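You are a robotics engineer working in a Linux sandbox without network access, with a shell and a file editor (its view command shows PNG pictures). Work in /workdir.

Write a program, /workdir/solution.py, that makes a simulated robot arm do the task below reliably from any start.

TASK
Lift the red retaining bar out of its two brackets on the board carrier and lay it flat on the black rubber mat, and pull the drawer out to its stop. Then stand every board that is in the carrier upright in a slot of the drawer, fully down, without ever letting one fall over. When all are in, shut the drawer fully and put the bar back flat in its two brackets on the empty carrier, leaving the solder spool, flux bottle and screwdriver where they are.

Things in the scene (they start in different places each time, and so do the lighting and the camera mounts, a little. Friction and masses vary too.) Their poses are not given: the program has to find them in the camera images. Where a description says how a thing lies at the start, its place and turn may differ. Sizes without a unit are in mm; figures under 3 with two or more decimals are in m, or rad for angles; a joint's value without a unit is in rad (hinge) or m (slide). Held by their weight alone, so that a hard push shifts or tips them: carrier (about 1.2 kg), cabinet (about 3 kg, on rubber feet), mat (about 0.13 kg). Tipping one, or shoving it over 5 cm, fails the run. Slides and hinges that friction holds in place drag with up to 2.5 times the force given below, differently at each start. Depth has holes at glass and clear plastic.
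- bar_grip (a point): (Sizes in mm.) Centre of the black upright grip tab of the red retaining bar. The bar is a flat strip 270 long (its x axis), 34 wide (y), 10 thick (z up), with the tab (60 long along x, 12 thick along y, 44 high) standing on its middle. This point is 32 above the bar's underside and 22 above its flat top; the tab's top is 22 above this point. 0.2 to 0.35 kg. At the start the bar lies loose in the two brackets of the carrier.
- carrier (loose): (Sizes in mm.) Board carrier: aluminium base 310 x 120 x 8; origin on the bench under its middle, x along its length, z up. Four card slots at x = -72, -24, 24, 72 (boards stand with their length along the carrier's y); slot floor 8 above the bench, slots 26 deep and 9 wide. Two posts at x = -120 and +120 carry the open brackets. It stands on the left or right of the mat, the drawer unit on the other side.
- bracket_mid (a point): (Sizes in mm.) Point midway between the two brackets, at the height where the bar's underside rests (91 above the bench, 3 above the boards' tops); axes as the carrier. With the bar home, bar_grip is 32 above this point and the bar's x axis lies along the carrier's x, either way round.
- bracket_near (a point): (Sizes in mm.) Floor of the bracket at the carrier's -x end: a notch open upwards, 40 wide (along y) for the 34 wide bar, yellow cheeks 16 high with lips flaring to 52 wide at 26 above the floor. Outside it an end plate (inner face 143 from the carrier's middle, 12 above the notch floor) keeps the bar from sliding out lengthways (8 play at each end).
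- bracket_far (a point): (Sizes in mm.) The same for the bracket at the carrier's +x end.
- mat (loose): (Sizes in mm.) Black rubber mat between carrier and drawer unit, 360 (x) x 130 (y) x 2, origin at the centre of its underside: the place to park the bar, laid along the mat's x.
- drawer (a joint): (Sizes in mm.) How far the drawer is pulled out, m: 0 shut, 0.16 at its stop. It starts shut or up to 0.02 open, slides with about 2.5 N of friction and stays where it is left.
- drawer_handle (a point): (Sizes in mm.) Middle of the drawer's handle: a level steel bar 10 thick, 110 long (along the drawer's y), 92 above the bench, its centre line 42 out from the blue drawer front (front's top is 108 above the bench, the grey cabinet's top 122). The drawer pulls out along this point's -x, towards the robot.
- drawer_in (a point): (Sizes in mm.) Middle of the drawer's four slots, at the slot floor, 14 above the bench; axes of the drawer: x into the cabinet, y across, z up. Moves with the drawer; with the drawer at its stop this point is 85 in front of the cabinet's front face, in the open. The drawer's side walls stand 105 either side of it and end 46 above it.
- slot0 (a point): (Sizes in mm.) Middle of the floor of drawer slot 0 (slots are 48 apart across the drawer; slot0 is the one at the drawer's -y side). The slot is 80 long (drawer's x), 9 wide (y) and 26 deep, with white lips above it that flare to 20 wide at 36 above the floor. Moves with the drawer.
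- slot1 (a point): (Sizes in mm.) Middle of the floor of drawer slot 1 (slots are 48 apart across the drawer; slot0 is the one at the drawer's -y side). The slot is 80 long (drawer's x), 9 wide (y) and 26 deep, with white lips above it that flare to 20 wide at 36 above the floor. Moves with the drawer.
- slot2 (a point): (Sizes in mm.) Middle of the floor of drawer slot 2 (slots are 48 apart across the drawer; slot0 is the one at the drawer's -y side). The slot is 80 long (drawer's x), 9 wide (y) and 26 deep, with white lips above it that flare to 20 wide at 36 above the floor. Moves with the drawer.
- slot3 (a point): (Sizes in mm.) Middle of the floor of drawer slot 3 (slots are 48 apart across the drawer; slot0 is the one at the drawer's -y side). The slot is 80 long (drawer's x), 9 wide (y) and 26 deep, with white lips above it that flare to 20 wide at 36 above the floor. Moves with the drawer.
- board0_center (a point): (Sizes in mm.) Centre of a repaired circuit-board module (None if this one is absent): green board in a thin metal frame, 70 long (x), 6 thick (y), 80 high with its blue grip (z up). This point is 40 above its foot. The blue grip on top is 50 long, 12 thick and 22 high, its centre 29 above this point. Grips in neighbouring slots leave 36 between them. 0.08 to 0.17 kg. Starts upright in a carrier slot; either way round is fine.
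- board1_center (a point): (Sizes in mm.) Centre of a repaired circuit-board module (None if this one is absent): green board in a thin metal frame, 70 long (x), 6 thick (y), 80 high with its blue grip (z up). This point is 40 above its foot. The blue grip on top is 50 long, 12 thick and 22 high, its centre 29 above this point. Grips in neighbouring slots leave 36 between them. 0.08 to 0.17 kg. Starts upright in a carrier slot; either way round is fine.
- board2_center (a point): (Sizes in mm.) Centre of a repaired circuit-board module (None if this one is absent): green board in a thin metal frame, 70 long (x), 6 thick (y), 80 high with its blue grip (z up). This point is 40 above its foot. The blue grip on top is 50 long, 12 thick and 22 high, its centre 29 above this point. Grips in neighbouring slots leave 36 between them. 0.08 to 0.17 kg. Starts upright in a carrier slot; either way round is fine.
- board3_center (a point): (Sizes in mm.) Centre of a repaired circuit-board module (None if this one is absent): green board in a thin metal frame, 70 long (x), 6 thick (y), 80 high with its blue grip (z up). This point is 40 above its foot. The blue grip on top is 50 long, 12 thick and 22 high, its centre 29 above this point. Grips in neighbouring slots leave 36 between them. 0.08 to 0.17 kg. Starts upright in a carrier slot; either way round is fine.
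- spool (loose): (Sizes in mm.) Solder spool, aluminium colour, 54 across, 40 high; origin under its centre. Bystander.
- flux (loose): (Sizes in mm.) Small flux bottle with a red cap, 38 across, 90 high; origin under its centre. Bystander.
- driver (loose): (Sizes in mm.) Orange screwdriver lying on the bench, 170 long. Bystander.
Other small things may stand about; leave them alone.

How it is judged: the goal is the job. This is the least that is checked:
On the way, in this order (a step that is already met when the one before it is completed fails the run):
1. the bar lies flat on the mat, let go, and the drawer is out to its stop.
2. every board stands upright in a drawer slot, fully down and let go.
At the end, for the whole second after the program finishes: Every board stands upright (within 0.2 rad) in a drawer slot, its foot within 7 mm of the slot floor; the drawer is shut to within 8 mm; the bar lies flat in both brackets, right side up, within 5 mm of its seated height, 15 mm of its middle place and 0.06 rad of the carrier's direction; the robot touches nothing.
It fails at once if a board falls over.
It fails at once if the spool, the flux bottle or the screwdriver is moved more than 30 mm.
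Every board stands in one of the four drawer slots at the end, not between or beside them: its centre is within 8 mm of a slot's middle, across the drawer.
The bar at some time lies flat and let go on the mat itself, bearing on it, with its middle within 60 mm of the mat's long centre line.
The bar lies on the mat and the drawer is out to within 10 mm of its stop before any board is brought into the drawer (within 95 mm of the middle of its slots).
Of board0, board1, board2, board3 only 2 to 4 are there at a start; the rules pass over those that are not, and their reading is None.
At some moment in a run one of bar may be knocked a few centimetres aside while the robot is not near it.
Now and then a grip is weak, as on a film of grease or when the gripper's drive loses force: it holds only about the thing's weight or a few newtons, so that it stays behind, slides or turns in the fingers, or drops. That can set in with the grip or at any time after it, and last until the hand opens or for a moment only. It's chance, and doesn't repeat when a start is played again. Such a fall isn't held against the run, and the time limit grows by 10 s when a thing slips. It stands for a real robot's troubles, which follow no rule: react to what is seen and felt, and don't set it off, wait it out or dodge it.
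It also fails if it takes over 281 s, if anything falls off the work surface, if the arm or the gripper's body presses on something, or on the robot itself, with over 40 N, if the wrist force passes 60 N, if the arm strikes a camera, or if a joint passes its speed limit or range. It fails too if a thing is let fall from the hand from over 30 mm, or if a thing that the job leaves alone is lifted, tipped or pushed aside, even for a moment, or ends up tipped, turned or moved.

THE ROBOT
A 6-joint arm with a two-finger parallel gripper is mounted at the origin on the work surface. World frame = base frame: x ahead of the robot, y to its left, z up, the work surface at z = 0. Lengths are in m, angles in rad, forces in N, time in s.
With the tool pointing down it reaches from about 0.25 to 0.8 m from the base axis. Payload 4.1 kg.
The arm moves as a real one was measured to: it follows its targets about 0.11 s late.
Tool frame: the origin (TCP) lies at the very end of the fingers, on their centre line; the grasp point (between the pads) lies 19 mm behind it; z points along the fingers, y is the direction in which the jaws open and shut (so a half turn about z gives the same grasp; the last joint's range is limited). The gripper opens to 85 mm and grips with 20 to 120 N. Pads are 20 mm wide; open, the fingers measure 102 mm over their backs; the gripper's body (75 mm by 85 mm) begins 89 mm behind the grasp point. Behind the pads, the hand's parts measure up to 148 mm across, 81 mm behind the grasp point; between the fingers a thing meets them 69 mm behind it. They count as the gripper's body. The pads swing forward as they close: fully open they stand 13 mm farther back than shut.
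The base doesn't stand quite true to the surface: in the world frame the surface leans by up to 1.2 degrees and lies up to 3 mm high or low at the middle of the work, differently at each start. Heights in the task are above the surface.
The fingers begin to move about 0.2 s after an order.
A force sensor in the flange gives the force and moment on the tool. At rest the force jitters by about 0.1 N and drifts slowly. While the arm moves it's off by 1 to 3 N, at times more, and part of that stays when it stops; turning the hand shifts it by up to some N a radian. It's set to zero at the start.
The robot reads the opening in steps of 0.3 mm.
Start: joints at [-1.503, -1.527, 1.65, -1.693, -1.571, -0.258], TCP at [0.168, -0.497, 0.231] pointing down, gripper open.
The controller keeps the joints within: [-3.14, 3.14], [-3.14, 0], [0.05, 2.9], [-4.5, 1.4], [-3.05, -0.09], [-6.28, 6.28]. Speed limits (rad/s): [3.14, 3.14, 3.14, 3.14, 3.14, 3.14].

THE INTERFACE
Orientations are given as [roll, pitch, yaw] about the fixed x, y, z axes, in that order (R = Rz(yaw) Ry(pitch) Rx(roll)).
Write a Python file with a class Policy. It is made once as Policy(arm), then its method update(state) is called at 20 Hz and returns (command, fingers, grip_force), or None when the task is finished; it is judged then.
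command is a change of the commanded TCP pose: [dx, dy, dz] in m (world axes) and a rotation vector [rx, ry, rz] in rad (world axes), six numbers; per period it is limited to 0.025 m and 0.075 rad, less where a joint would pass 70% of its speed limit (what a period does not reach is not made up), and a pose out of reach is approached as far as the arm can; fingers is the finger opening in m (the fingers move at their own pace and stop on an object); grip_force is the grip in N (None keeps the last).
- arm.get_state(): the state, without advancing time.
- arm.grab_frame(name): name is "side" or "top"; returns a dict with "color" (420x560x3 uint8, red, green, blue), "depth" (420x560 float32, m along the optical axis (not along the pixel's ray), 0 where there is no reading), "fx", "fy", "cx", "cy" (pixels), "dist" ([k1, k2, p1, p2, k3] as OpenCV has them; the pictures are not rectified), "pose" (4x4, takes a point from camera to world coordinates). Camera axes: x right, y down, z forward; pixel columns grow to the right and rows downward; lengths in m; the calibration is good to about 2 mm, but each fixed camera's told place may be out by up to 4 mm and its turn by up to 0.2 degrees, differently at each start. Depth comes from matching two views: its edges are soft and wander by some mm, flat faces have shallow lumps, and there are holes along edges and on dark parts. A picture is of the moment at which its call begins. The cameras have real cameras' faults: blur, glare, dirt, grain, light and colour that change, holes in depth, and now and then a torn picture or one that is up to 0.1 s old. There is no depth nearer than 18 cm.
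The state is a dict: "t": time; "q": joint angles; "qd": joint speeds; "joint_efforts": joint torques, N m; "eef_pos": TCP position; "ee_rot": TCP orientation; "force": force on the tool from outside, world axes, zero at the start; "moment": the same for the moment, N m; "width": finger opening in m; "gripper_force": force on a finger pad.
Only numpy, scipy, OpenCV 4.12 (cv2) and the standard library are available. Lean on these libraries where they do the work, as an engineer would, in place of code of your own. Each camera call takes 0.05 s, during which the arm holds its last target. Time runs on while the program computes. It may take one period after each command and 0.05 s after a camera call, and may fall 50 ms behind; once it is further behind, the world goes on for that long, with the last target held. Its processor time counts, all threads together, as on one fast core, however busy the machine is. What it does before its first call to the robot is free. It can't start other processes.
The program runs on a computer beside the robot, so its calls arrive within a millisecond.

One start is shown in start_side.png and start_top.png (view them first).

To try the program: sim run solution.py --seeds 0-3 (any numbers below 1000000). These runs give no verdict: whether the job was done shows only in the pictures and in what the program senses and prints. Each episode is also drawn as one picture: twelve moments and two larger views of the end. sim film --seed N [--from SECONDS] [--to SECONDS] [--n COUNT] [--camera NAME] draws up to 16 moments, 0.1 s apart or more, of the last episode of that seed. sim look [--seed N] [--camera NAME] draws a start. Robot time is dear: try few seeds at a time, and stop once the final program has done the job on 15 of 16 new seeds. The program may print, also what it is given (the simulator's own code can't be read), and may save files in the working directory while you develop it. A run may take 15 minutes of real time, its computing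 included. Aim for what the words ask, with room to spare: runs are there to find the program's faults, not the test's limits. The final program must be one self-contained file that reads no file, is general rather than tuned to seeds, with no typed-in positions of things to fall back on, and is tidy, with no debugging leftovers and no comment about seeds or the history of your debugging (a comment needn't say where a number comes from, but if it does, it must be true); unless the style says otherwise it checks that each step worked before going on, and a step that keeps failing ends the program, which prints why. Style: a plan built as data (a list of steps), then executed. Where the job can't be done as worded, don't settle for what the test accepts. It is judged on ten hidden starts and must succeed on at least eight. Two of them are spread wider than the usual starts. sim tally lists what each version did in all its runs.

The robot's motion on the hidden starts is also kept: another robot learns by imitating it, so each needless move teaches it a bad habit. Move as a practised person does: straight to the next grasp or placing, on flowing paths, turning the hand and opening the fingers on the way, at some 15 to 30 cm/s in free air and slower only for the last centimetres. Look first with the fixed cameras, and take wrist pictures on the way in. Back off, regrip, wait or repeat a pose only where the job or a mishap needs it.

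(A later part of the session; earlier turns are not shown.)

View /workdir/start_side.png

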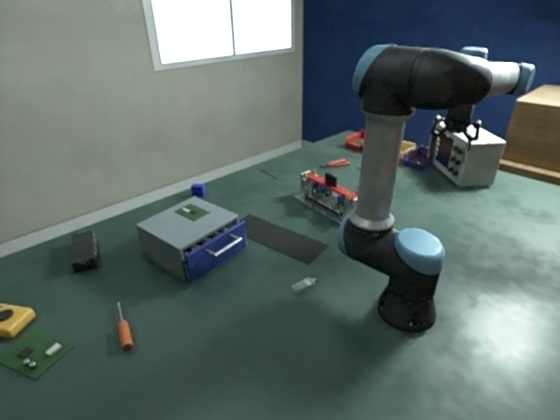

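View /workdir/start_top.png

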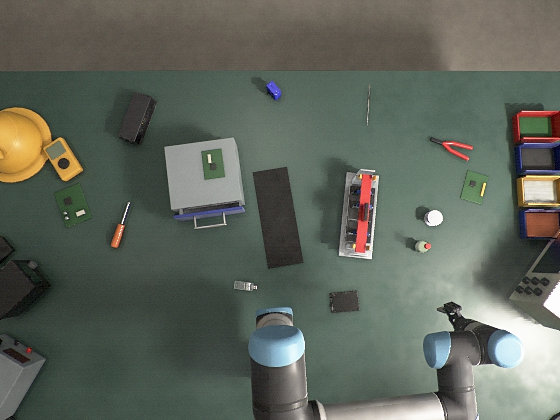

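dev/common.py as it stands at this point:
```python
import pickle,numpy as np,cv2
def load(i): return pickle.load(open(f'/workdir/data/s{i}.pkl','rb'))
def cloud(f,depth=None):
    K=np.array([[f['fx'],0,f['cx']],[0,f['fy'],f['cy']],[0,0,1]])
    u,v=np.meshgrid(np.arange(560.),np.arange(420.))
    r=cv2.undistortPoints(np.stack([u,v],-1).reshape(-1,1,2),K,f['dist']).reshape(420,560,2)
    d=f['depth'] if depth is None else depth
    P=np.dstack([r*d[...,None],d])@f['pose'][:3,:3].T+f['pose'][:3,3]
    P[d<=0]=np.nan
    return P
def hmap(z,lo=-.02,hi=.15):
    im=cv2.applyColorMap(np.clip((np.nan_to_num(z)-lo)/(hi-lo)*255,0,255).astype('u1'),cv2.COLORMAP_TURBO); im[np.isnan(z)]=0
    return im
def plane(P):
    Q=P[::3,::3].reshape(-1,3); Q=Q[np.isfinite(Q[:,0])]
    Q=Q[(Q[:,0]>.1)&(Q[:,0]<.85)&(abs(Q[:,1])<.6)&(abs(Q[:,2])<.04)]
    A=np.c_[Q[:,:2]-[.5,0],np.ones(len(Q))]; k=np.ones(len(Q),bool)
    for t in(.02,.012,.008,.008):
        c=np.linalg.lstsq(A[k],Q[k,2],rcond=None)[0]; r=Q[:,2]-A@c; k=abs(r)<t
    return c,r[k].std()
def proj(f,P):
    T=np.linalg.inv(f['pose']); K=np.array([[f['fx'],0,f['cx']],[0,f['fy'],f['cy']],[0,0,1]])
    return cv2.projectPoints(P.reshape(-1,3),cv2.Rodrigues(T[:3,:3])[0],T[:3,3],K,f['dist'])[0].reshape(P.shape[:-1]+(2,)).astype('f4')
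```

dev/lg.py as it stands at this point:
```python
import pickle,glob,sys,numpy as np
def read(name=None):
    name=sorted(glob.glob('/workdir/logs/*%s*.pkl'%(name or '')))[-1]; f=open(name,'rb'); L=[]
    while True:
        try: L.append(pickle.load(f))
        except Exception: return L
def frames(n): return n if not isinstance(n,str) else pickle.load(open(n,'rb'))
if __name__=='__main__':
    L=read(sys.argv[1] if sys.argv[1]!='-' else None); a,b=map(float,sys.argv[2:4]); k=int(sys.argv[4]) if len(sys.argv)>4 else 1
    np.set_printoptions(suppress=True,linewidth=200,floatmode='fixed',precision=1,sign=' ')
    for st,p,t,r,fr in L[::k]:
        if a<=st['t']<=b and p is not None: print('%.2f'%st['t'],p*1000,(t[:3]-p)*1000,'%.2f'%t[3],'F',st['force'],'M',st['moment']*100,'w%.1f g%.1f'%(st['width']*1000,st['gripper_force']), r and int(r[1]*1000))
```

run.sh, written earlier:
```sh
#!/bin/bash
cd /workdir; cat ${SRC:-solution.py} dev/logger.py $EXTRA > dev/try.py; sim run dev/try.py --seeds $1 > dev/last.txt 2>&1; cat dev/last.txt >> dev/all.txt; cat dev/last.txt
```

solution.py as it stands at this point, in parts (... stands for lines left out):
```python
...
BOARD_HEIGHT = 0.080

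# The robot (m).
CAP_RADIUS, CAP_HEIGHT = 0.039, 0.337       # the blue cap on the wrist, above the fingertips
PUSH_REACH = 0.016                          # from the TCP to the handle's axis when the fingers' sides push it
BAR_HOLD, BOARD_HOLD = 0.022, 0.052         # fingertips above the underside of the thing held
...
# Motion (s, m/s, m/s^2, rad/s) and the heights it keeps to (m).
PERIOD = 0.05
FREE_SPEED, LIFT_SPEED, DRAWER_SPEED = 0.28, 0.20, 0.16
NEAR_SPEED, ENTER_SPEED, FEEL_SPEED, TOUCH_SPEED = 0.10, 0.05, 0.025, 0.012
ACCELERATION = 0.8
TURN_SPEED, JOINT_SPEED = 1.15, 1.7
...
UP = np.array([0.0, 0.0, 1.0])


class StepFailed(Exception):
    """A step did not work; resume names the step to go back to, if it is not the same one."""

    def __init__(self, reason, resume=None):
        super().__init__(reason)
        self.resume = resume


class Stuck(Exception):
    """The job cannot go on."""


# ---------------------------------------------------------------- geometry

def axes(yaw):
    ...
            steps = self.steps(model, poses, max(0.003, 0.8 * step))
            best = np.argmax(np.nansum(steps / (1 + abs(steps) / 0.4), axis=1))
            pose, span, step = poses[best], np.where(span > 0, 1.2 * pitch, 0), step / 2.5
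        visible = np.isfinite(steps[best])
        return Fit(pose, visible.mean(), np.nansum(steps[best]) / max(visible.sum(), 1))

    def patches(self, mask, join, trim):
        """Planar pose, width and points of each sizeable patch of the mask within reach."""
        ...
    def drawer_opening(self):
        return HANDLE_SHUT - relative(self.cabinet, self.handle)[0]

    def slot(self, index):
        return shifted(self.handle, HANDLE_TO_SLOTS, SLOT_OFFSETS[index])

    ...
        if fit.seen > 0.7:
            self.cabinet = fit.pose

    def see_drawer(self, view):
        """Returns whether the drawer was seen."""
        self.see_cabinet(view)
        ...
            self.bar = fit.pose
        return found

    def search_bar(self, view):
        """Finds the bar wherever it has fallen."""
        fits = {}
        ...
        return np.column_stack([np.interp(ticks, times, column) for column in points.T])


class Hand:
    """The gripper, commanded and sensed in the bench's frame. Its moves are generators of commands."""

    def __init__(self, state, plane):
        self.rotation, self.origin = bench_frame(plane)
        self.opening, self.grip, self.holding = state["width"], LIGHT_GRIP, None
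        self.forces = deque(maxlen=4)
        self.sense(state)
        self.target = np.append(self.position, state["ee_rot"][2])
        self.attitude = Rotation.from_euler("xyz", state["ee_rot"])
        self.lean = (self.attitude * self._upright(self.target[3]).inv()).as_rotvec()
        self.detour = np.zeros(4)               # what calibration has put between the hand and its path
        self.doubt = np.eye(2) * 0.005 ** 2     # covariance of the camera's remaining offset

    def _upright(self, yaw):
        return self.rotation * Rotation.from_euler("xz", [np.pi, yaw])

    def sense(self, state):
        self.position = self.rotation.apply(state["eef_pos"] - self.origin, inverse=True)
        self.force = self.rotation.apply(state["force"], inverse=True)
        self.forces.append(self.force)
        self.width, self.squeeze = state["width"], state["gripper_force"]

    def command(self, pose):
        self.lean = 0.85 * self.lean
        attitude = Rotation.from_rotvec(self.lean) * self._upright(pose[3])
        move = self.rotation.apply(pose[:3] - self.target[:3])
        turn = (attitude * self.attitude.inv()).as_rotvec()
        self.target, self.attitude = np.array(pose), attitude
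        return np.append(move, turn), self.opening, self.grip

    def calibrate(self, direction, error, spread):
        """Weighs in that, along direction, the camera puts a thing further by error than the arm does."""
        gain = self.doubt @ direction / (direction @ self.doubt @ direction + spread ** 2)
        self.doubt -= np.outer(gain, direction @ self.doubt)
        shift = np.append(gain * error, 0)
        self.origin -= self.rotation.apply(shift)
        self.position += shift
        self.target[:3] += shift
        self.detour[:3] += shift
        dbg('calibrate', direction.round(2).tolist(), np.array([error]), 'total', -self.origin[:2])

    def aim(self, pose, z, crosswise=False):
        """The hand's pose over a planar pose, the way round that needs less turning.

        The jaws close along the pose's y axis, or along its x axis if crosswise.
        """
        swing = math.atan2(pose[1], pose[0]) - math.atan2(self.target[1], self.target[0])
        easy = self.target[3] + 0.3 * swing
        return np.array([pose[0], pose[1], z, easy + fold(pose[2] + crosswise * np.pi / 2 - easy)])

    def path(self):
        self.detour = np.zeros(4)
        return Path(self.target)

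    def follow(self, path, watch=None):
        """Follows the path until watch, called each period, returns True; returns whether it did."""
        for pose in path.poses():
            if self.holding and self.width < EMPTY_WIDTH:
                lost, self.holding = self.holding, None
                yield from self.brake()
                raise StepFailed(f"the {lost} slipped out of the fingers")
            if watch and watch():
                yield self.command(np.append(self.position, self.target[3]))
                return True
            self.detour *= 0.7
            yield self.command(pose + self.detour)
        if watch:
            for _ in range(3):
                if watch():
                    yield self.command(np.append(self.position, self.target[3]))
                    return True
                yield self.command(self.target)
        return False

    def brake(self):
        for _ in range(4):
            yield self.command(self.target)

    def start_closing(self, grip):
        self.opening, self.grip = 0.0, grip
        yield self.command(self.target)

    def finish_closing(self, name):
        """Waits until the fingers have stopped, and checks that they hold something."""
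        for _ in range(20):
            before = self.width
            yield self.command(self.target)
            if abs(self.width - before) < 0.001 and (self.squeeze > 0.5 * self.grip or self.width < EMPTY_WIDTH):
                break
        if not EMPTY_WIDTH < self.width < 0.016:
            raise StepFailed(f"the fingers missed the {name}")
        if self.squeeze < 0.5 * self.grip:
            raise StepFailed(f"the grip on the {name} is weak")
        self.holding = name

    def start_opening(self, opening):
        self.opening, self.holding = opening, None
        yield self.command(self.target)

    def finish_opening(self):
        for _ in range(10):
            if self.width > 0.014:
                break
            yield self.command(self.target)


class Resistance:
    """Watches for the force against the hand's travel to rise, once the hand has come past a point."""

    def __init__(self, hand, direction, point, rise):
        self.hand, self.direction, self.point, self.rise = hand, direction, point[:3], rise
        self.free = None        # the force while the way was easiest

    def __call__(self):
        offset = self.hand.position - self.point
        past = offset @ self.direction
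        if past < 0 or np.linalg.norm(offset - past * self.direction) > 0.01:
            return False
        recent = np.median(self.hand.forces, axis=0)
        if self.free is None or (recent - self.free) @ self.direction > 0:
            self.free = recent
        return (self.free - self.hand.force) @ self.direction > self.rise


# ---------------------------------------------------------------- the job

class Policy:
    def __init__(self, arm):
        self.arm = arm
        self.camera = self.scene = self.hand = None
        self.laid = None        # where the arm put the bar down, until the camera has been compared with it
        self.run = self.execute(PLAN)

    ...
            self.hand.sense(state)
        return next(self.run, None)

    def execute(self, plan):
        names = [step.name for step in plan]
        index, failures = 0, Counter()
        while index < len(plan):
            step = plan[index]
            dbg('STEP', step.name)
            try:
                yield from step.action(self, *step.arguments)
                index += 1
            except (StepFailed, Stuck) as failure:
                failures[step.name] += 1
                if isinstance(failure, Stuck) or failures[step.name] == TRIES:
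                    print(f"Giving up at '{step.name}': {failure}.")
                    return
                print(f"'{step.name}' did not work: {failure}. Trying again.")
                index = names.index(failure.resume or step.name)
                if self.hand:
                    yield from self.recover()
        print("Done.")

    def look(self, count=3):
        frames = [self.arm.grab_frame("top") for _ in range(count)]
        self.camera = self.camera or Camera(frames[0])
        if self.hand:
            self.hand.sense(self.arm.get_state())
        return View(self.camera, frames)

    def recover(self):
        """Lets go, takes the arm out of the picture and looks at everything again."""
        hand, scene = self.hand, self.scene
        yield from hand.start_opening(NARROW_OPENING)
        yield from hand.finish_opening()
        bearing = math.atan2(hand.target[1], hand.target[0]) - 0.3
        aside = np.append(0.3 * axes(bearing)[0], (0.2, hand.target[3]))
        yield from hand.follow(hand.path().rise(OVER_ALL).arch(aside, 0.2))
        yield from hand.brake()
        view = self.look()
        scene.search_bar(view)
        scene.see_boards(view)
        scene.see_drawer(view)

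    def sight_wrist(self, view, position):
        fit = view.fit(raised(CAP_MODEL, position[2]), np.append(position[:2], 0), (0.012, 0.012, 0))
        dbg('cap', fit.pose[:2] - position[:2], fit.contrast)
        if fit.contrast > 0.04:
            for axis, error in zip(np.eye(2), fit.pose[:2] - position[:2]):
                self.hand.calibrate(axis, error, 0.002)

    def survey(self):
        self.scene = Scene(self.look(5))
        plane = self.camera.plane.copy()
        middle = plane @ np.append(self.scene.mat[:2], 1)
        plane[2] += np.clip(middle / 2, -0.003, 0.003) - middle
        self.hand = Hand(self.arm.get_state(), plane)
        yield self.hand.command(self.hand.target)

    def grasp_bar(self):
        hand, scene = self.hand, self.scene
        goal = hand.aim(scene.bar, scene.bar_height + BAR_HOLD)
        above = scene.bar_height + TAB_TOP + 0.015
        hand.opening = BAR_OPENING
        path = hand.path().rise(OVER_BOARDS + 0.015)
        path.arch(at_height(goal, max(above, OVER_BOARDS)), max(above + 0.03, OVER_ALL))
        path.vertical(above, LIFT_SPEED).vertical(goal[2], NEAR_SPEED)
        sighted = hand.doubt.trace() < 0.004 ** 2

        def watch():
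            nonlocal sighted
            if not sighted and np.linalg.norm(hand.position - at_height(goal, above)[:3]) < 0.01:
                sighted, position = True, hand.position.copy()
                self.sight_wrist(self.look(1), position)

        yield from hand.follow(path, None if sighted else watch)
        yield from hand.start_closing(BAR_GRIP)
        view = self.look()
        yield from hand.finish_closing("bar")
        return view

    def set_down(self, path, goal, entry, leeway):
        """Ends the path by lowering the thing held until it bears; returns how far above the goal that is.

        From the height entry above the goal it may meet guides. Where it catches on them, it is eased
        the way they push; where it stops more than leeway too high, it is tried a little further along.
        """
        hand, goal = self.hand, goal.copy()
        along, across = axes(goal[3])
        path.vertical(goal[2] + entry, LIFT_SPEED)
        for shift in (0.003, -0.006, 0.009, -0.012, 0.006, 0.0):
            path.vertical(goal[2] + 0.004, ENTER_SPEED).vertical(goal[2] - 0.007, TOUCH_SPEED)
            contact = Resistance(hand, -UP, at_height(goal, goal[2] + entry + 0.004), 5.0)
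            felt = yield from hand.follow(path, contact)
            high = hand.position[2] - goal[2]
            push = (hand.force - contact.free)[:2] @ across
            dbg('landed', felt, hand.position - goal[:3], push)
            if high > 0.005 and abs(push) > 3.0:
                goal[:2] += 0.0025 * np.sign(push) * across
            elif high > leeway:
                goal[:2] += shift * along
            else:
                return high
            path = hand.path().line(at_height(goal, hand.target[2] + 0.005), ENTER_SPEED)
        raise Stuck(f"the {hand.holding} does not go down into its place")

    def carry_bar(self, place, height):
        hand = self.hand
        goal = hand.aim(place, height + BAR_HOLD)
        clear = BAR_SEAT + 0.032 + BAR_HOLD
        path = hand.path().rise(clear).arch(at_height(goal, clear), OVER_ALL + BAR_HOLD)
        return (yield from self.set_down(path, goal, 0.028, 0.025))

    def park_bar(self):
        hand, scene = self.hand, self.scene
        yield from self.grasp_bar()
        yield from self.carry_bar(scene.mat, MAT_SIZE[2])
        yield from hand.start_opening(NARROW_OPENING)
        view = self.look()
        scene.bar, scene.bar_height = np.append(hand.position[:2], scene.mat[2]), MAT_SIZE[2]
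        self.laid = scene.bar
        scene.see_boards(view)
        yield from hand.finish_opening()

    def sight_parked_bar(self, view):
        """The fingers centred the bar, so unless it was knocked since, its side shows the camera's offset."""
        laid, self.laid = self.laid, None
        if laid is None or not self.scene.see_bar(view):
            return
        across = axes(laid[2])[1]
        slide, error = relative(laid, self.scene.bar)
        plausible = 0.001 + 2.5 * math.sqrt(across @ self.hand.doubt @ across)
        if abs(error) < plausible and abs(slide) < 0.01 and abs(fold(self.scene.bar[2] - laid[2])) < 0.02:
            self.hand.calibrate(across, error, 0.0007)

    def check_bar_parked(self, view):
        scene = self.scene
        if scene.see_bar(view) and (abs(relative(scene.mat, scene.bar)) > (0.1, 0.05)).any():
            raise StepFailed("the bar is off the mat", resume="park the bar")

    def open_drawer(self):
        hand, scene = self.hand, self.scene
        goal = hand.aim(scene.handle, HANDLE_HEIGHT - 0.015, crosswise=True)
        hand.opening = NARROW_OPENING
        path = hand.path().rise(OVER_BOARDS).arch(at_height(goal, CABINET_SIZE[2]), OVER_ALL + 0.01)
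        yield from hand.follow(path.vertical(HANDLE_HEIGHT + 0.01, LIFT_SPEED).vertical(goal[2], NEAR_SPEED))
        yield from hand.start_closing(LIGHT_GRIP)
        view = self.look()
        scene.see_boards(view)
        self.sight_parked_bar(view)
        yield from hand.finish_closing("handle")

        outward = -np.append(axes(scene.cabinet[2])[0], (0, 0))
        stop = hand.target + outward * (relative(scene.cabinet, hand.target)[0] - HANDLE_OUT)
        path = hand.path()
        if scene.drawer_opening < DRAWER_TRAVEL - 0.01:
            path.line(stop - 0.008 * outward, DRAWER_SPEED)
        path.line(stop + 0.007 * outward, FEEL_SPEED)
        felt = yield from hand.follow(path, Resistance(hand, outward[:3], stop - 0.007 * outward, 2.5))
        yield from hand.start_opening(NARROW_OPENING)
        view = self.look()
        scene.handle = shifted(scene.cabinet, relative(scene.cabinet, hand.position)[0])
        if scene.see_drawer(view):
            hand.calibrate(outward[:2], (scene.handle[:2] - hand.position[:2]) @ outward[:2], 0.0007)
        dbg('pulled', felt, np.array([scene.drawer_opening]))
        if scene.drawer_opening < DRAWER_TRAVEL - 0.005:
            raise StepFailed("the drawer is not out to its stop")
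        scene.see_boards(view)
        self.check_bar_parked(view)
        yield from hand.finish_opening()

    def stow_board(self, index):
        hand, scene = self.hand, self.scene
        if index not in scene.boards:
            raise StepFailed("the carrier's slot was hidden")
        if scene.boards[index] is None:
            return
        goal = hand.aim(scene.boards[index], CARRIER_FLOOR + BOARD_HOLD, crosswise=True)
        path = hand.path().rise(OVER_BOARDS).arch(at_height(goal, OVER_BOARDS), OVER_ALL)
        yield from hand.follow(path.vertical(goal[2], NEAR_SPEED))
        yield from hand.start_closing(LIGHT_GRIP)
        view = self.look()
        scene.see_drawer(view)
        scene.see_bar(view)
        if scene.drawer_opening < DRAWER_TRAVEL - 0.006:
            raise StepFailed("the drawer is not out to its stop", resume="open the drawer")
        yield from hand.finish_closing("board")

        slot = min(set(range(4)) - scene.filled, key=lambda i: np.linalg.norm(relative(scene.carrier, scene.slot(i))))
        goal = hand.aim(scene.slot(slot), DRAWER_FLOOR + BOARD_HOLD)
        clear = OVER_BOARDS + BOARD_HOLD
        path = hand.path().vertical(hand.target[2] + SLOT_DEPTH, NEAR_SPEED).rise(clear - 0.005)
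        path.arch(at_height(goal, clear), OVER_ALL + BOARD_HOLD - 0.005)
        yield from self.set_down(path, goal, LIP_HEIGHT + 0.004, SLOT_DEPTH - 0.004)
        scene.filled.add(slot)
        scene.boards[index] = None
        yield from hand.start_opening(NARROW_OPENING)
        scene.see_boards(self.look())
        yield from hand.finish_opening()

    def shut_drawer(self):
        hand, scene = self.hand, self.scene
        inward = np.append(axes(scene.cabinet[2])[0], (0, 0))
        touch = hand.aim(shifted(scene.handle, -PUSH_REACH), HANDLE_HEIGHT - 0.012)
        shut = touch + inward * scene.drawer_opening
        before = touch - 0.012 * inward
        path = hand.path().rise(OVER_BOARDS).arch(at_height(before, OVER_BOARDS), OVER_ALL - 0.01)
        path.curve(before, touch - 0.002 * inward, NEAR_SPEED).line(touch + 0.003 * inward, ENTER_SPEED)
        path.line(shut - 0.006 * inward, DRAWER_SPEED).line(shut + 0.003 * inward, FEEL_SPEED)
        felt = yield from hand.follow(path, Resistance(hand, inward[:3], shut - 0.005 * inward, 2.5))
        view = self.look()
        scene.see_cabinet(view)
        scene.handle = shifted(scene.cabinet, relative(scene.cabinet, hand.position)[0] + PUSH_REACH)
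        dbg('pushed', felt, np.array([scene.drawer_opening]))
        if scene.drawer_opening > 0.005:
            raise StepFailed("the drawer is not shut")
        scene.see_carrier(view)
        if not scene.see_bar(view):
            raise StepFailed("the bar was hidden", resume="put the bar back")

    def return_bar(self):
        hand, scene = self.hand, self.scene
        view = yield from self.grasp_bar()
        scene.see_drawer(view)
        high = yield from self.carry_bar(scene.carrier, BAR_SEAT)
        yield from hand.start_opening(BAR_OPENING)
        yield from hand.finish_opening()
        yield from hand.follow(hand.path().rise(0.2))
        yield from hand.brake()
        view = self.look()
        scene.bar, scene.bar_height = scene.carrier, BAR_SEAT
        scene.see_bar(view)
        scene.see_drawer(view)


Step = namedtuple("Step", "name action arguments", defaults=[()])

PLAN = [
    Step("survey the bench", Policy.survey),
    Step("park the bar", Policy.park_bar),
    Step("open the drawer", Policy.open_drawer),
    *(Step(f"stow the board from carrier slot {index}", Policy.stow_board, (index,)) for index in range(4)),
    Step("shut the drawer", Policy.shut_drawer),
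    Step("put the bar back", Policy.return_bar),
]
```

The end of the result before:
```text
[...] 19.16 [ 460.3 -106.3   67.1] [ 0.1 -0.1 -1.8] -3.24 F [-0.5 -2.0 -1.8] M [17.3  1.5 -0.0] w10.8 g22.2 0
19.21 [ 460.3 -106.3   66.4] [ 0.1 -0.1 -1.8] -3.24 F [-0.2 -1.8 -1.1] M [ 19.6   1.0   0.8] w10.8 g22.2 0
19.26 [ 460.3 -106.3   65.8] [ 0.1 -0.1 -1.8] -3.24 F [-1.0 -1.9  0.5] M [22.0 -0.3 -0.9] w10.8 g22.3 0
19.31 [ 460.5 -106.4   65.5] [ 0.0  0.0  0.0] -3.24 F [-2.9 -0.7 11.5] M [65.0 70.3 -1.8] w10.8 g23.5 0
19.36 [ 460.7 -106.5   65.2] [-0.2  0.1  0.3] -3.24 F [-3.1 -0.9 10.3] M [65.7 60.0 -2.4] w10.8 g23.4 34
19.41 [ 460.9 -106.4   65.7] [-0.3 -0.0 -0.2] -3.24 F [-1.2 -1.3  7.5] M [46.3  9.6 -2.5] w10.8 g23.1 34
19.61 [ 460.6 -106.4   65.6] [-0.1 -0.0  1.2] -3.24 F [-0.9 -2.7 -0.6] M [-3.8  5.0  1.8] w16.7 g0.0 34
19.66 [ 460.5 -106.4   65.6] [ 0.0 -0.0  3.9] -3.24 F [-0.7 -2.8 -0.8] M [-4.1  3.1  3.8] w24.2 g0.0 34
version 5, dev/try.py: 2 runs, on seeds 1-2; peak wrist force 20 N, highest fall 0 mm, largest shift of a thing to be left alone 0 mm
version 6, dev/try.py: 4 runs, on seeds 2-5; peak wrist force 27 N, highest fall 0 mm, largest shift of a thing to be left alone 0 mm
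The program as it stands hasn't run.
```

```bash
cd /workdir; cat > dev/t7.py <<'E'
import sys,glob; sys.path.insert(0,'/workdir')
from common import *; import lg, solution as S
S.dbg=lambda *a:0
R=[]
for n in sorted(glob.glob('logs/*.pkl')):
    L=lg.read(n[5:-4]); cam=None; rows=[]
    for st,p,t,r,fr in L:
        if not fr: continue
        fr=lg.frames(fr); fs=[f[2] for f in fr]; cam=cam or S.Camera(fs[0])
        if st['t']<.3: continue
        v=S.View(cam,fs)
        rot,o=S.bench_frame(cam.plane)
        s,pl=L[-1][0],L[-1][1]
        off=pl-rot.apply(s['eef_pos']-o,inverse=True)
        pos=rot.apply(fr[-1][0]['eef_pos']-o,inverse=True)+off
        f=v.fit(S.raised(S.CAP_MODEL,pos[2]),np.append(pos[:2],0),(.012,.012,0)); e=f.pose[:2]-pos[:2]
        tan=(pos[:2]-cam.pose[:2,3])/(cam.pose[2,3]-pos[2]-.34)
        rows.append([*e*1000,*tan,*off*1000,f.contrast])
    rows=np.array(rows); R.append(rows)
    A=np.c_[np.ones(len(rows)),rows[:,3]]; c=np.linalg.lstsq(A,rows[:,1],rcond=None)[0]
    print(n[-10:],'off',rows[0,4:7].round(1),'mean',rows[:,:2].mean(0).round(1),'sd',rows[:,:2].std(0).round(1),'y fit',c.round(1),rows[:,-1].min().round(2))
E
python3 dev/t7.py
```

```text
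338206.pkl off [ 1.6 -2.2 -2.6] mean [-1.2 -1.5] sd [1.5 0.9] y fit [-1.6  4.3] 0.16
777690.pkl off [-1.6 -1.9 -0.9] mean [-0.7 -1.2] sd [1.8 1.3] y fit [-1.1  1.8] 0.15
200132.pkl off [ 5.4 -0.3 -1.9] mean [-0.6 -2. ] sd [0.9 1.7] y fit [-1.4  6.8] 0.15
079994.pkl off [-0.1  0.3  0. ] mean [-1.6 -1.9] sd [1.8 0.7] y fit [-2.   1.4] 0.12
```

```bash
cd /workdir; python3 - <<'E'
s=open('solution.py').read()
def rep(a,b):
    global s
    assert s.count(a)==1,(s.count(a),a); s=s.replace(a,b)
def between(a,b,new):
    global s
    i=s.index(a); j=s.index(b,i) if b else len(s); s=s[:i]+new+s[j:]
rep('0.039, 0.337','0.039, 0.340')
between('class StepFailed','class Stuck','''class StepFailed(Exception):
    """A step did not work.

    resume names the step to go back to, if it is not the same one. in_place says that the thing
    is still where it was, under the hand, so that there is no need to look for it.
    """

    def __init__(self, reason, resume=None, in_place=False):
        super().__init__(reason)
        self.resume, self.in_place = resume, in_place


''')
between('    def see_drawer','    def search_bar','''    def see_drawer(self, view, span=0.045):
        """Returns whether the drawer was seen."""
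        self.see_cabinet(view)
        out = self.drawer_opening > DRAWER_TRAVEL / 2
        model = DRAWER_MODEL if out else HANDLE_MODEL
        guess = shifted(self.cabinet, relative(self.cabinet, self.handle)[0])
        fit = view.fit(model, guess, (span, 0.006, 0.01 * out))
        dbg('drawer', relative(self.cabinet, fit.pose), relative(self.handle, fit.pose), (fit.pose - self.cabinet)[2:], fit.seen, fit.contrast)
        found = min(fit.seen, view.measure(model, guess).seen) > 0.5 and fit.contrast > 0.03
        if found:
            self.handle = fit.pose
        return found

    def see_bar(self, view):
        """Follows the bar through a knock. Returns whether it was seen."""
        fit = view.fit(raised(BAR_MODEL, self.bar_height), self.bar, (0.12, 0.08, 0.6), 0.01)
        dbg('bar', relative(self.bar, fit.pose), (fit.pose - self.bar)[2:], fit.seen, fit.contrast / self.vivid)
        found = fit.seen > 0.55 and fit.contrast > 0.5 * self.vivid
        if found:
            self.bar = fit.pose
        return found

''')
rep('''        visible = np.isfinite(steps[best])
        return Fit(pose, visible.mean(), np.nansum(steps[best]) / max(visible.sum(), 1))
''','''        return self.measure(model, pose)

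    def measure(self, model, pose):
        steps = self.steps(model, pose[None], 0.003)
        visible = np.isfinite(steps)
        return Fit(pose, visible.mean(), np.nansum(steps) / max(visible.sum(), 1))
''')
rep('''    def slot(self, index):''','''    @property
    def bar_is_home(self):
        return (self.bar_height == BAR_SEAT and abs(fold(self.bar[2] - self.carrier[2])) < 0.04
                and (abs(relative(self.carrier, self.bar)) < (0.009, 0.005)).all())

    def slot(self, index):''')
between('class Hand:','class Resistance','''class Hand:
    """The gripper, commanded and sensed in the bench's frame. Its moves are generators of commands."""

    def __init__(self, state, plane):
        self.rotation, self.origin = bench_frame(plane)
        self.opening, self.grip = state["width"], LIGHT_GRIP
        self.holding, self.firm, self.slid = None, 0.0, False
        self.forces = deque(maxlen=4)
        self.sense(state)
        self.target = np.append(self.position, state["ee_rot"][2])
        self.attitude = Rotation.from_euler("xyz", state["ee_rot"])
        self.lean = (self.attitude * self._upright(self.target[3]).inv()).as_rotvec()
        self.detour = np.zeros(4)               # what calibration has put between the hand and its path
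        self.doubt = np.eye(2) * 0.005 ** 2     # covariance of the camera's remaining offset

    def _upright(self, yaw):
        return self.rotation * Rotation.from_euler("xz", [np.pi, yaw])

    def sense(self, state):
        self.position = self.rotation.apply(state["eef_pos"] - self.origin, inverse=True)
        self.force = self.rotation.apply(state["force"], inverse=True)
        self.forces.append(self.force)
        self.width, self.squeeze = state["width"], state["gripper_force"]
        if self.holding and self.squeeze < 0.94 * self.firm:    # the pad force sags when a thing slides
            if not self.slid: dbg('SLID', self.holding, self.position, self.squeeze, self.firm)
            self.slid = True

    def command(self, pose):
        self.lean = 0.85 * self.lean
        attitude = Rotation.from_rotvec(self.lean) * self._upright(pose[3])
        move = self.rotation.apply(pose[:3] - self.target[:3])
        turn = (attitude * self.attitude.inv()).as_rotvec()
        self.target, self.attitude = np.array(pose), attitude
        return np.append(move, turn), self.opening, self.grip

    def calibrate(self, direction, error, spread):
        """Weighs in that, along direction, the camera puts a thing further by error than the arm does."""
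        variance = direction @ self.doubt @ direction + spread ** 2
        if error ** 2 > 9 * variance:
            dbg('REJECTED', np.array([error]))
            return
        gain = self.doubt @ direction / variance
        self.doubt -= np.outer(gain, direction @ self.doubt)
        shift = np.append(gain * error, 0)
        self.origin -= self.rotation.apply(shift)
        self.position += shift
        self.target[:3] += shift
        self.detour[:3] += shift
        dbg('calibrate', direction.round(2).tolist(), np.array([error]), 'total', -self.origin[:2])

    def aim(self, pose, z, crosswise=False):
        """The hand's pose over a planar pose, the way round that needs less turning.

        The jaws close along the pose's y axis, or along its x axis if crosswise.
        """
        swing = math.atan2(pose[1], pose[0]) - math.atan2(self.target[1], self.target[0])
        easy = self.target[3] + 0.3 * swing
        return np.array([pose[0], pose[1], z, easy + fold(pose[2] + crosswise * np.pi / 2 - easy)])

    def path(self):
        self.detour = np.zeros(4)
        return Path(self.target)

    def reach(self, goal, near, opening):
        """A path of the empty hand over everything and down to the goal, slow from the height near."""
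        self.opening = opening
        if np.linalg.norm(goal[:2] - self.target[:2]) < 0.004:
            return self.path().line(goal, NEAR_SPEED)
        entry = max(near, OVER_BOARDS)
        path = self.path().rise(OVER_BOARDS + 0.01).arch(at_height(goal, entry), max(entry + 0.03, OVER_ALL))
        return path.vertical(near, LIFT_SPEED).vertical(goal[2], NEAR_SPEED)

    def follow(self, path, watch=None):
        """Follows the path until watch, called each period, returns True; returns whether it did."""
        poses = list(path.poses())
        for pose in poses + poses[-1:] * (3 if watch else 0):
            if self.holding and self.width < EMPTY_WIDTH:
                lost, self.holding = self.holding, None
                yield from self.halt()
                raise StepFailed(f"the {lost} slipped out of the fingers")
            if watch and watch():
                return True
            self.detour *= 0.7
            yield self.command(pose + self.detour)
        return False

    def feel(self, path, watch):
        """Follows the path and stays where watch first reports contact; returns whether it did."""
        felt = yield from self.follow(path, watch)
        if felt:
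            yield self.command(np.append(self.position, self.target[3]))
        return felt

    def halt(self):
        """Lets the arm catch up with its target."""
        for _ in range(4):
            yield self.command(self.target)

    def start_closing(self, grip):
        self.opening, self.grip = 0.0, grip
        yield self.command(self.target)

    def finish_closing(self, name):
        """Waits until the fingers have stopped, and checks that they hold something."""
        for _ in range(20):
            before = self.width
            yield self.command(self.target)
            if abs(self.width - before) < 0.001 and (self.squeeze > 0.8 * self.grip or self.width < EMPTY_WIDTH):
                break
        if not EMPTY_WIDTH < self.width < 0.016:
            raise StepFailed(f"the fingers missed the {name}")
        if self.squeeze < 0.8 * self.grip:
            raise StepFailed(f"the grip on the {name} is weak", in_place=True)
        self.holding, self.firm, self.slid = name, min(self.squeeze, 1.1 * self.grip), False

    def start_opening(self, opening):
        self.opening, self.holding = opening, None
        yield self.command(self.target)

    def finish_opening(self, width=0.014):
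        for _ in range(20):
            if self.width > width:
                break
            yield self.command(self.target)


''')
between('    def execute(','Step = namedtuple','''    def execute(self, plan):
        """Runs the steps in turn; after one that fails, recovers and tries again."""
        names = [step.name for step in plan]
        index, failures, mishap = 0, Counter(), None
        while index < len(plan):
            step = plan[index]
            dbg('STEP', step.name)
            try:
                if mishap and self.hand:
                    yield from self.recover(mishap.in_place)
                yield from step.action(self, *step.arguments)
                index, mishap = index + 1, None
            except (StepFailed, Stuck) as failure:
                failures[step.name] += 1
                if isinstance(failure, Stuck) or failures[step.name] == TRIES:
                    print(f"Giving up at '{step.name}': {failure}.")
                    return
                print(f"'{step.name}' did not work: {failure}. Trying again.")
                index, mishap = names.index(failure.resume or step.name), failure
        print("Done.")

    def recover(self, in_place):
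        yield from self.hand.start_opening(max(self.hand.opening, NARROW_OPENING))
        yield from self.hand.finish_opening(0.025)
        if not in_place:
            yield from self.look_from_aside()

    # Looking. Pictures are taken while the fingers close or open, when the arm rests anyway.

    def look(self, count=3):
        frames = [self.arm.grab_frame("top") for _ in range(count)]
        self.camera = self.camera or Camera(frames[0])
        if self.hand:
            self.hand.sense(self.arm.get_state())
        return View(self.camera, frames)

    def look_from_aside(self):
        """Takes the arm out of the picture and finds everything again."""
        hand, scene = self.hand, self.scene
        bearing = math.atan2(hand.target[1], hand.target[0]) - 0.3
        aside = np.append(0.3 * axes(bearing)[0], (0.2, hand.target[3]))
        yield from hand.follow(hand.path().rise(OVER_ALL).arch(aside, 0.2))
        yield from hand.halt()
        view = self.look()
        scene.search_bar(view)
        scene.see_boards(view)
        scene.see_drawer(view, DRAWER_TRAVEL)

    def sight_wrist(self):
        """The wrist's cap stands over the fingers, so where it appears shows the camera's offset."""
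        position = self.hand.position.copy()
        fit = self.look(1).fit(raised(CAP_MODEL, position[2]), np.append(position[:2], 0), (0.012, 0.012, 0))
        dbg('cap', fit.pose[:2] - position[:2], fit.contrast)
        if fit.contrast > 0.04:
            for axis, error in zip(np.eye(2), fit.pose[:2] - position[:2]):
                self.hand.calibrate(axis, error, 0.002)

    def sight_parked_bar(self, view):
        """The fingers centred the bar, so unless it was knocked since, its side shows the camera's offset."""
        laid, self.laid = self.laid, None
        if laid is not None and self.scene.see_bar(view):
            slide, error = relative(laid, self.scene.bar)
            if abs(slide) < 0.01 and abs(fold(self.scene.bar[2] - laid[2])) < 0.02:
                self.hand.calibrate(axes(laid[2])[1], error, 0.0007)

    # Handling.

    def carry(self, goal, clear, top, guides, leeway):
        """Lifts the thing held, takes it to the goal and lowers it until it bears.

        Heights: it goes straight up and down below clear, across at top, and may meet guides from
        guides above the goal. Returns how far above the goal it came to rest.
        """
        hand, start = self.hand, self.hand.target.copy()
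        path = hand.path().vertical(start[2] + SLOT_DEPTH, NEAR_SPEED).rise(clear).arch(at_height(goal, clear), top)
        path.vertical(goal[2] + guides, LIFT_SPEED)
        along, across = axes(goal[3])
        goal = goal.copy()

        def slid_at_start():
            return hand.slid and np.linalg.norm(hand.target[:2] - start[:2]) < 0.002 < np.linalg.norm(
                goal[:2] - start[:2])

        for shift in (0.003, -0.006, 0.009, -0.012, 0.006, 0.0):
            path.vertical(goal[2] + 0.003, ENTER_SPEED).vertical(goal[2] - 0.007, TOUCH_SPEED)
            contact = Resistance(hand, -UP, at_height(goal, goal[2] + guides + 0.004), 5.0)
            felt = yield from hand.follow(path, lambda: contact() or slid_at_start())
            if slid_at_start():
                yield from self.put_back(start)
            yield hand.command(np.append(hand.position, hand.target[3]))
            high = hand.position[2] - goal[2]
            push = (hand.force - contact.free)[:2] @ across
            dbg('landed', felt, hand.position - goal[:3], push)
            if high > 0.005 and abs(push) > 3.0:        # caught on a guide: ease it the way that pushes
                goal[:2] += 0.0025 * np.sign(push) * across
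            elif high > leeway:                         # on the end of the slot: try a little further along
                goal[:2] += shift * along
            else:
                return high
            path = hand.path().line(at_height(goal, hand.target[2] + 0.005), ENTER_SPEED)
        raise Stuck(f"the {hand.holding} does not go down into its place")

    def put_back(self, start):
        """Lowers a thing that began to slide as it was lifted, to be gripped afresh."""
        hand, name = self.hand, self.hand.holding
        yield from hand.halt()
        if hand.width > EMPTY_WIDTH:
            yield from hand.feel(hand.path().line(start, ENTER_SPEED), Resistance(hand, -UP, hand.target, 5.0))
        raise StepFailed(f"the {name} slid in the fingers", in_place=hand.position[2] < start[2] + 0.05)

    def grasp_bar(self):
        hand, scene = self.hand, self.scene
        goal = hand.aim(scene.bar, scene.bar_height + BAR_HOLD)
        over_tab = at_height(goal, scene.bar_height + TAB_TOP + 0.015)

        def sight_on_the_way():
            if not self.sighted and np.linalg.norm(hand.position - over_tab[:3]) < 0.01:
                self.sighted = True
                self.sight_wrist()

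        yield from hand.follow(hand.reach(goal, over_tab[2], BAR_OPENING), None if self.sighted else sight_on_the_way)
        yield from hand.start_closing(BAR_GRIP)
        yield from hand.finish_closing("bar")

    def carry_bar(self, place, height):
        goal = self.hand.aim(place, height + BAR_HOLD)
        return (yield from self.carry(goal, BAR_SEAT + 0.032 + BAR_HOLD, OVER_ALL + BAR_HOLD, 0.028, 0.04))

    # The steps.

    def survey(self):
        self.scene = Scene(self.look(5))
        plane = self.camera.plane.copy()
        middle = plane @ np.append(self.scene.mat[:2], 1)
        plane[2] += np.clip(middle / 2, -0.003, 0.003) - middle     # the camera's own height is as doubtful
        self.hand = Hand(self.arm.get_state(), plane)
        yield self.hand.command(self.hand.target)

    def park_bar(self):
        hand, scene = self.hand, self.scene
        if scene.bar_is_parked:
            return
        yield from self.grasp_bar()
        yield from self.carry_bar(scene.mat, MAT_SIZE[2])
        yield from hand.start_opening(NARROW_OPENING)
        view = self.look()
        scene.bar, scene.bar_height = np.append(hand.position[:2], scene.mat[2]), MAT_SIZE[2]
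        self.laid = None if hand.slid else scene.bar
        scene.see_boards(view)
        yield from hand.finish_opening()

    def open_drawer(self):
        hand, scene = self.hand, self.scene
        goal = hand.aim(scene.handle, HANDLE_HEIGHT - 0.015, crosswise=True)
        yield from hand.follow(hand.reach(goal, CABINET_SIZE[2], NARROW_OPENING))
        yield from hand.start_closing(LIGHT_GRIP)
        self.sight_parked_bar(self.look())
        yield from hand.finish_closing("handle")

        outward = -np.append(axes(scene.cabinet[2])[0], (0, 0))
        stop = hand.target + outward * (relative(scene.cabinet, hand.target)[0] - HANDLE_OUT)
        path = hand.path()
        if scene.drawer_opening < DRAWER_TRAVEL - 0.01:
            path.line(stop - 0.006 * outward, DRAWER_SPEED)
        path.line(stop + 0.007 * outward, FEEL_SPEED)
        felt = yield from hand.feel(path, Resistance(hand, outward[:3], stop - 0.005 * outward, 2.5))
        yield from hand.start_opening(NARROW_OPENING)

        view = self.look()
        scene.handle = shifted(scene.cabinet, relative(scene.cabinet, hand.position)[0])
        if scene.see_drawer(view) and not hand.slid:
            hand.calibrate(outward[:2], (scene.handle[:2] - hand.position[:2]) @ outward[:2], 0.0007)
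        dbg('pulled', felt, np.array([scene.drawer_opening]))
        if not scene.drawer_is_out:
            raise StepFailed("the drawer is not out to its stop")
        if scene.see_bar(view) and not scene.bar_is_parked:
            raise StepFailed("the bar is off the mat", resume="park the bar")
        scene.see_boards(view)
        yield from hand.finish_opening()

    def stow_board(self, index):
        hand, scene = self.hand, self.scene
        if index not in scene.boards:
            raise StepFailed("the carrier's slot was hidden")
        if scene.boards[index] is None:
            return
        goal = hand.aim(scene.boards[index], CARRIER_FLOOR + BOARD_HOLD, crosswise=True)
        yield from hand.follow(hand.reach(goal, OVER_BOARDS, NARROW_OPENING))
        yield from hand.start_closing(LIGHT_GRIP)
        scene.see_drawer(self.look())
        if not scene.drawer_is_out:
            raise StepFailed("the drawer is not out to its stop", resume="open the drawer")
        yield from hand.finish_closing("board")

        slot = min(set(range(4)) - scene.filled, key=lambda i: np.linalg.norm(relative(scene.carrier, scene.slot(i))))
        goal = hand.aim(scene.slot(slot), DRAWER_FLOOR + BOARD_HOLD)
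        yield from self.carry(goal, OVER_BOARDS + BOARD_HOLD, OVER_ALL + BOARD_HOLD - 0.005,
                              LIP_HEIGHT + 0.004, SLOT_DEPTH - 0.004)
        scene.filled.add(slot)
        scene.boards[index] = None
        yield from hand.start_opening(NARROW_OPENING)
        scene.see_boards(self.look())
        yield from hand.finish_opening()

    def shut_drawer(self):
        hand, scene = self.hand, self.scene
        inward = np.append(axes(scene.cabinet[2])[0], (0, 0))
        touch = hand.aim(shifted(scene.handle, -PUSH_REACH), HANDLE_HEIGHT - 0.012)
        before, shut = touch - 0.012 * inward, touch + scene.drawer_opening * inward
        path = hand.path().rise(OVER_BOARDS).arch(at_height(before, OVER_BOARDS), OVER_ALL - 0.01)
        path.curve(before, touch - 0.002 * inward, NEAR_SPEED).line(touch + 0.003 * inward, ENTER_SPEED)
        if scene.drawer_opening > 0.01:
            path.line(shut - 0.005 * inward, DRAWER_SPEED)
        path.line(shut + 0.004 * inward, FEEL_SPEED)
        felt = yield from hand.feel(path, Resistance(hand, inward[:3], shut - 0.004 * inward, 2.5))

        view = self.look()
        scene.see_cabinet(view)
        scene.handle = shifted(scene.cabinet, relative(scene.cabinet, hand.position)[0] + PUSH_REACH)
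        dbg('pushed', felt, np.array([scene.drawer_opening]))
        if not scene.drawer_is_shut:
            raise StepFailed("the drawer is not shut")
        scene.see_carrier(view)
        if not scene.see_bar(view):
            yield from self.look_from_aside()

    def return_bar(self):
        hand, scene = self.hand, self.scene
        if scene.bar_is_home:
            return
        yield from self.grasp_bar()
        high = yield from self.carry_bar(scene.carrier, BAR_SEAT)
        yield from hand.start_opening(BAR_OPENING)
        yield from hand.finish_opening()
        scene.bar, scene.bar_height = scene.carrier, BAR_SEAT
        if abs(high) > 0.004 or hand.slid:
            yield from self.look_from_aside()
            if not scene.bar_is_home:
                raise StepFailed("the bar is not down in its brackets")

    def finish(self):
        hand, scene = self.hand, self.scene
        yield from hand.follow(hand.path().rise(BAR_SEAT + TAB_TOP + 0.04))
        view = self.look()
        scene.see_drawer(view)
        if not scene.drawer_is_shut:
            raise StepFailed("the drawer is not shut", resume="shut the drawer")
        bar = view.fit(raised(BAR_MODEL, BAR_SEAT), scene.carrier, (0.006, 0.003, 0.02))
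        dbg('final bar', relative(scene.carrier, bar.pose), bar.seen, bar.contrast / scene.vivid)
        if bar.seen > 0.2 and bar.contrast < 0.4 * scene.vivid:
            raise StepFailed("the bar is not in its brackets", resume="put the bar back")


''')
rep('''    @property
    def bar_is_home''','''    @property
    def drawer_is_out(self):
        return self.drawer_opening > DRAWER_TRAVEL - 0.005

    @property
    def drawer_is_shut(self):
        return self.drawer_opening < 0.005

    @property
    def bar_is_parked(self):
        ends = [relative(self.mat, shifted(self.bar, x)) for x in (-BAR_SIZE[0] / 2, BAR_SIZE[0] / 2)]
        return self.bar_height == MAT_SIZE[2] and (np.abs(ends) < (0.26, 0.055)).all()

    @property
    def bar_is_home''')
rep('''        self.laid = None  ''','''        self.sighted = False    # whether the camera has been compared with the wrist
        self.laid = None  ''')
rep('''    Step("put the bar back", Policy.return_bar),
''','''    Step("put the bar back", Policy.return_bar),
    Step("lift the hand clear and check", Policy.finish),
''')
rep('0.10, 0.05, 0.025, 0.012','0.10, 0.05, 0.02, 0.012')
open('solution.py','w').write(s)
E
rm logs/*; dev/run.sh 6-11 > /dev/null; cat > dev/brief.sh <<'E'
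grep -v -E ' board [0-3] | cabinet \[|STEP|calibrate \[(1.0, 0.0|0.0, 1.0)\]| drawer \[|drawn|printed:' /workdir/dev/last.txt | sed 's/  peaks (.*limit)://'
E
bash dev/brief.sh
```

```text
seed 6: ran (49.83 s, 0.42 s of it while the program computed)
 {'wrist_N': 21.72, 'joint_speed': 0.23}
    log /workdir/logs/1799217096291598599
    2.32 cap [-0.7, -4.8] 0.19
    6.17 landed True [-0.1, 0.1, 0.5] 4.46
    9.42 bar [-0.4, 53.4] [2.8] 1.0 0.95
    9.42 REJECTED [53.4]
    11.37 calibrate [-1.0, 0.05] [1.7] total [-2.1, -4.1]
    11.37 pulled True [161.5]
    11.37 bar [0.0, 0.0] [0.0] 1.0 0.95
    19.38 landed True [0.5, 0.1, 1.5] 0.37
    27.38 landed True [0.4, 0.2, 1.5] 0.72
    31.48 SLID board [569.1, -295.6, 64.4] 4.95 22.0
    'stow the board from carrier slot 3' did not work: the board slid in the fingers. Trying again.
    38.02 landed True [0.2, 0.0, -6.1] 0.52
    41.23 pushed True [0.3]
    41.23 bar [0.0, 0.0] [0.0] 1.0 0.95
    47.48 landed True [0.2, -0.2, -1.1] -2.12
    48.38 final bar [0.7, 4.7] 0.42 0.97
    Done.
seed 7: ran (55.84 s, 0.34 s of it while the program computed)
 {'wrist_N': 24.68, 'joint_speed': 0.3}
    log /workdir/logs/1799217096242581832
    4.22 cap [-1.8, -4.2] 0.23
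    8.32 landed True [-0.1, 0.1, -0.3] 2.41
    11.37 bar [1.6, 1.9] [2.8] 1.0 0.77
    11.37 calibrate [-0.15, 0.99] [1.9] total [-1.8, -2.0]
    13.54 calibrate [-1.0, -0.1] [-2.5] total [0.4, -1.7]
    13.54 pulled True [159.8]
    13.54 bar [0.0, 0.0] [0.0] 1.0 0.86
    21.19 landed True [0.1, -0.0, -2.2] 0.44
    28.64 landed True [0.2, -0.2, -0.2] -1.4
    36.39 landed True [0.2, -0.2, -0.2] -1.0
    44.44 landed True [0.1, -0.2, -0.2] -0.46
    47.74 pushed True [-1.3]
    47.74 bar [-59.7, 29.7] [0.0] 1.0 0.96
    53.49 landed True [0.3, 0.1, 0.0] 1.4
    54.39 final bar [-0.3, -1.8] 0.54 0.85
    Done.
seed 8: ran (84.51 s, 0.71 s of it while the program computed)
 {'wrist_N': 19.99, 'joint_speed': 0.5}
    log /workdir/logs/1799217096239231919
    2.17 cap [-1.3, -8.5] 0.14
    6.47 landed True [-0.2, -0.0, 0.2] -1.86
    9.38 bar [-1.9, 6.0] [0.0] 1.0 0.92
    9.38 REJECTED [6.0]
    11.57 calibrate [-1.0, 0.05] [-1.8] total [0.4, -7.4]
    11.57 pulled True [161.2]
    11.57 bar [0.8, -0.0] [0.0] 1.0 0.93
    19.14 landed True [0.3, -0.9, 27.1] -9.0
    19.64 landed True [0.5, -0.4, 23.7] -2.8
    19.69 landed True [6.4, -0.8, 23.6] 0.41
    20.14 landed True [0.6, -0.3, 21.2] -1.76
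    27.54 landed True [0.4, -1.0, 26.8] -8.59
    28.04 landed True [0.5, -0.3, 23.5] -4.16
    28.09 landed True [0.5, 2.0, 23.4] 0.65
    28.59 landed True [0.6, 0.1, 22.5] -0.83
    29.19 landed True [0.3, 0.2, 19.9] 0.88
    'stow the board from carrier slot 2' did not work: the drawer is not out to its stop. Trying again.
    38.97 calibrate [-1.0, 0.05] [-0.2] total [0.6, -7.4]
    38.97 pulled True [155.1]
    38.97 bar [-0.3, -0.0] [-1.9] 1.0 0.96
    'open the drawer' did not work: the bar is off the mat. Trying again.
    46.94 landed True [-0.2, 0.2, 0.1] 1.36
    49.94 bar [0.3, 5.7] [-1.9] 1.0 0.95
    49.94 calibrate [0.27, 0.96] [5.7] total [0.9, -2.3]
    50.65 calibrate [-1.0, 0.05] [-0.5] total [1.0, -2.4]
    50.65 pulled True [155.0]
    'open the drawer' did not work: the drawer is not out to its stop. Trying again.
    55.46 calibrate [-1.0, 0.05] [0.0] total [1.0, -2.4]
    55.46 pulled True [155.3]
    55.46 bar [0.0, 0.0] [0.0] 1.0 0.94
    64.01 landed True [0.2, 0.1, -0.1] -0.55
    72.81 landed True [0.2, 0.1, -0.2] -0.24
    76.06 pushed True [0.2]
    76.06 bar [0.0, 0.0] [0.0] 1.0 0.92
    82.16 landed True [0.1, -0.2, 0.0] 2.47
    83.06 final bar [-0.0, 2.8] 0.49 0.98
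    Done.
seed 9: ran (61.16 s, 0.31 s of it while the program computed)
 {'wrist_N': 35.44, 'joint_speed': 0.3}
    log /workdir/logs/1799217096295819213
    4.17 cap [6.0, -0.5] 0.24
    8.82 landed True [-0.1, -0.0, -0.1] 8.13
    11.72 bar [-1.6, 2.8] [0.0] 1.0 0.86
    11.72 calibrate [-0.0, 1.0] [2.8] total [5.2, 2.0]
    13.72 calibrate [-0.99, -0.12] [-0.5] total [5.6, 2.0]
    13.72 pulled True [159.2]
    13.72 bar [0.3, -0.4] [-3.8] 1.0 0.9
    22.31 landed True [0.3, -0.3, -0.0] -1.02
    30.86 landed True [0.2, -0.3, -0.1] -0.96
    39.81 landed True [0.2, -0.3, -0.1] -0.64
    49.16 landed True [0.2, -0.2, -0.1] -1.24
    52.51 pushed True [-1.1]
    52.51 bar [-38.4, -41.0] [6.6] 1.0 0.86
    58.81 landed True [0.2, 0.1, -0.0] 0.7
    59.71 final bar [0.7, -1.2] 0.56 1.0
    Done.
seed 10: ran (47.68 s, 0.18 s of it while the program computed)
 {'wrist_N': 19.56, 'joint_speed': 0.28}
    log /workdir/logs/1799217210146080717
    2.58 cap [-0.5, -3.5] 0.19
    6.93 landed True [-0.2, 0.1, -0.6] 1.33
    9.98 bar [0.7, 2.4] [-1.9] 1.0 0.81
    9.98 calibrate [-0.08, 1.0] [2.4] total [-0.6, -0.9]
    12.18 calibrate [-1.0, -0.1] [-1.8] total [1.0, -0.8]
    12.18 pulled True [161.6]
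    12.18 bar [0.0, 0.0] [0.0] 1.0 0.81
    19.98 landed True [0.3, 0.1, -1.3] 1.22
    27.83 landed True [0.2, 0.1, -1.3] 0.26
    36.08 landed True [0.2, 0.1, -1.5] -0.65
    39.33 pushed True [0.2]
    39.33 bar [0.0, 0.0] [0.0] 1.0 0.81
    45.33 landed True [0.2, -0.2, 0.7] -1.51
    46.23 final bar [1.2, 2.3] 0.29 0.94
    Done.
seed 11: ran (39.97 s, 0.22 s of it while the program computed)
 {'wrist_N': 20.03, 'joint_speed': 0.49}
    log /workdir/logs/1799217226275503663
    2.07 cap [-4.8, -2.3] 0.04
    6.57 landed True [-0.1, 0.2, 0.5] 0.23
    9.52 bar [-1.1, 2.0] [1.9] 1.0 1.13
    9.52 calibrate [0.29, 0.96] [2.0] total [-3.6, -0.3]
    11.47 calibrate [-0.99, 0.11] [1.2] total [-4.7, -0.0]
    11.47 pulled True [160.8]
    11.47 bar [-0.0, -0.3] [0.0] 1.0 1.27
    19.67 landed True [0.2, 0.0, 0.3] -0.87
    27.92 landed True [0.4, 0.1, -0.1] -0.53
    31.17 pushed True [-1.0]
    31.17 bar [-28.8, 34.4] [-1.9] 1.0 1.19
    37.62 landed True [0.2, -0.3, -0.5] 4.49
    38.52 final bar [2.5, 2.8] 0.43 1.23
    Done.
6 run
```

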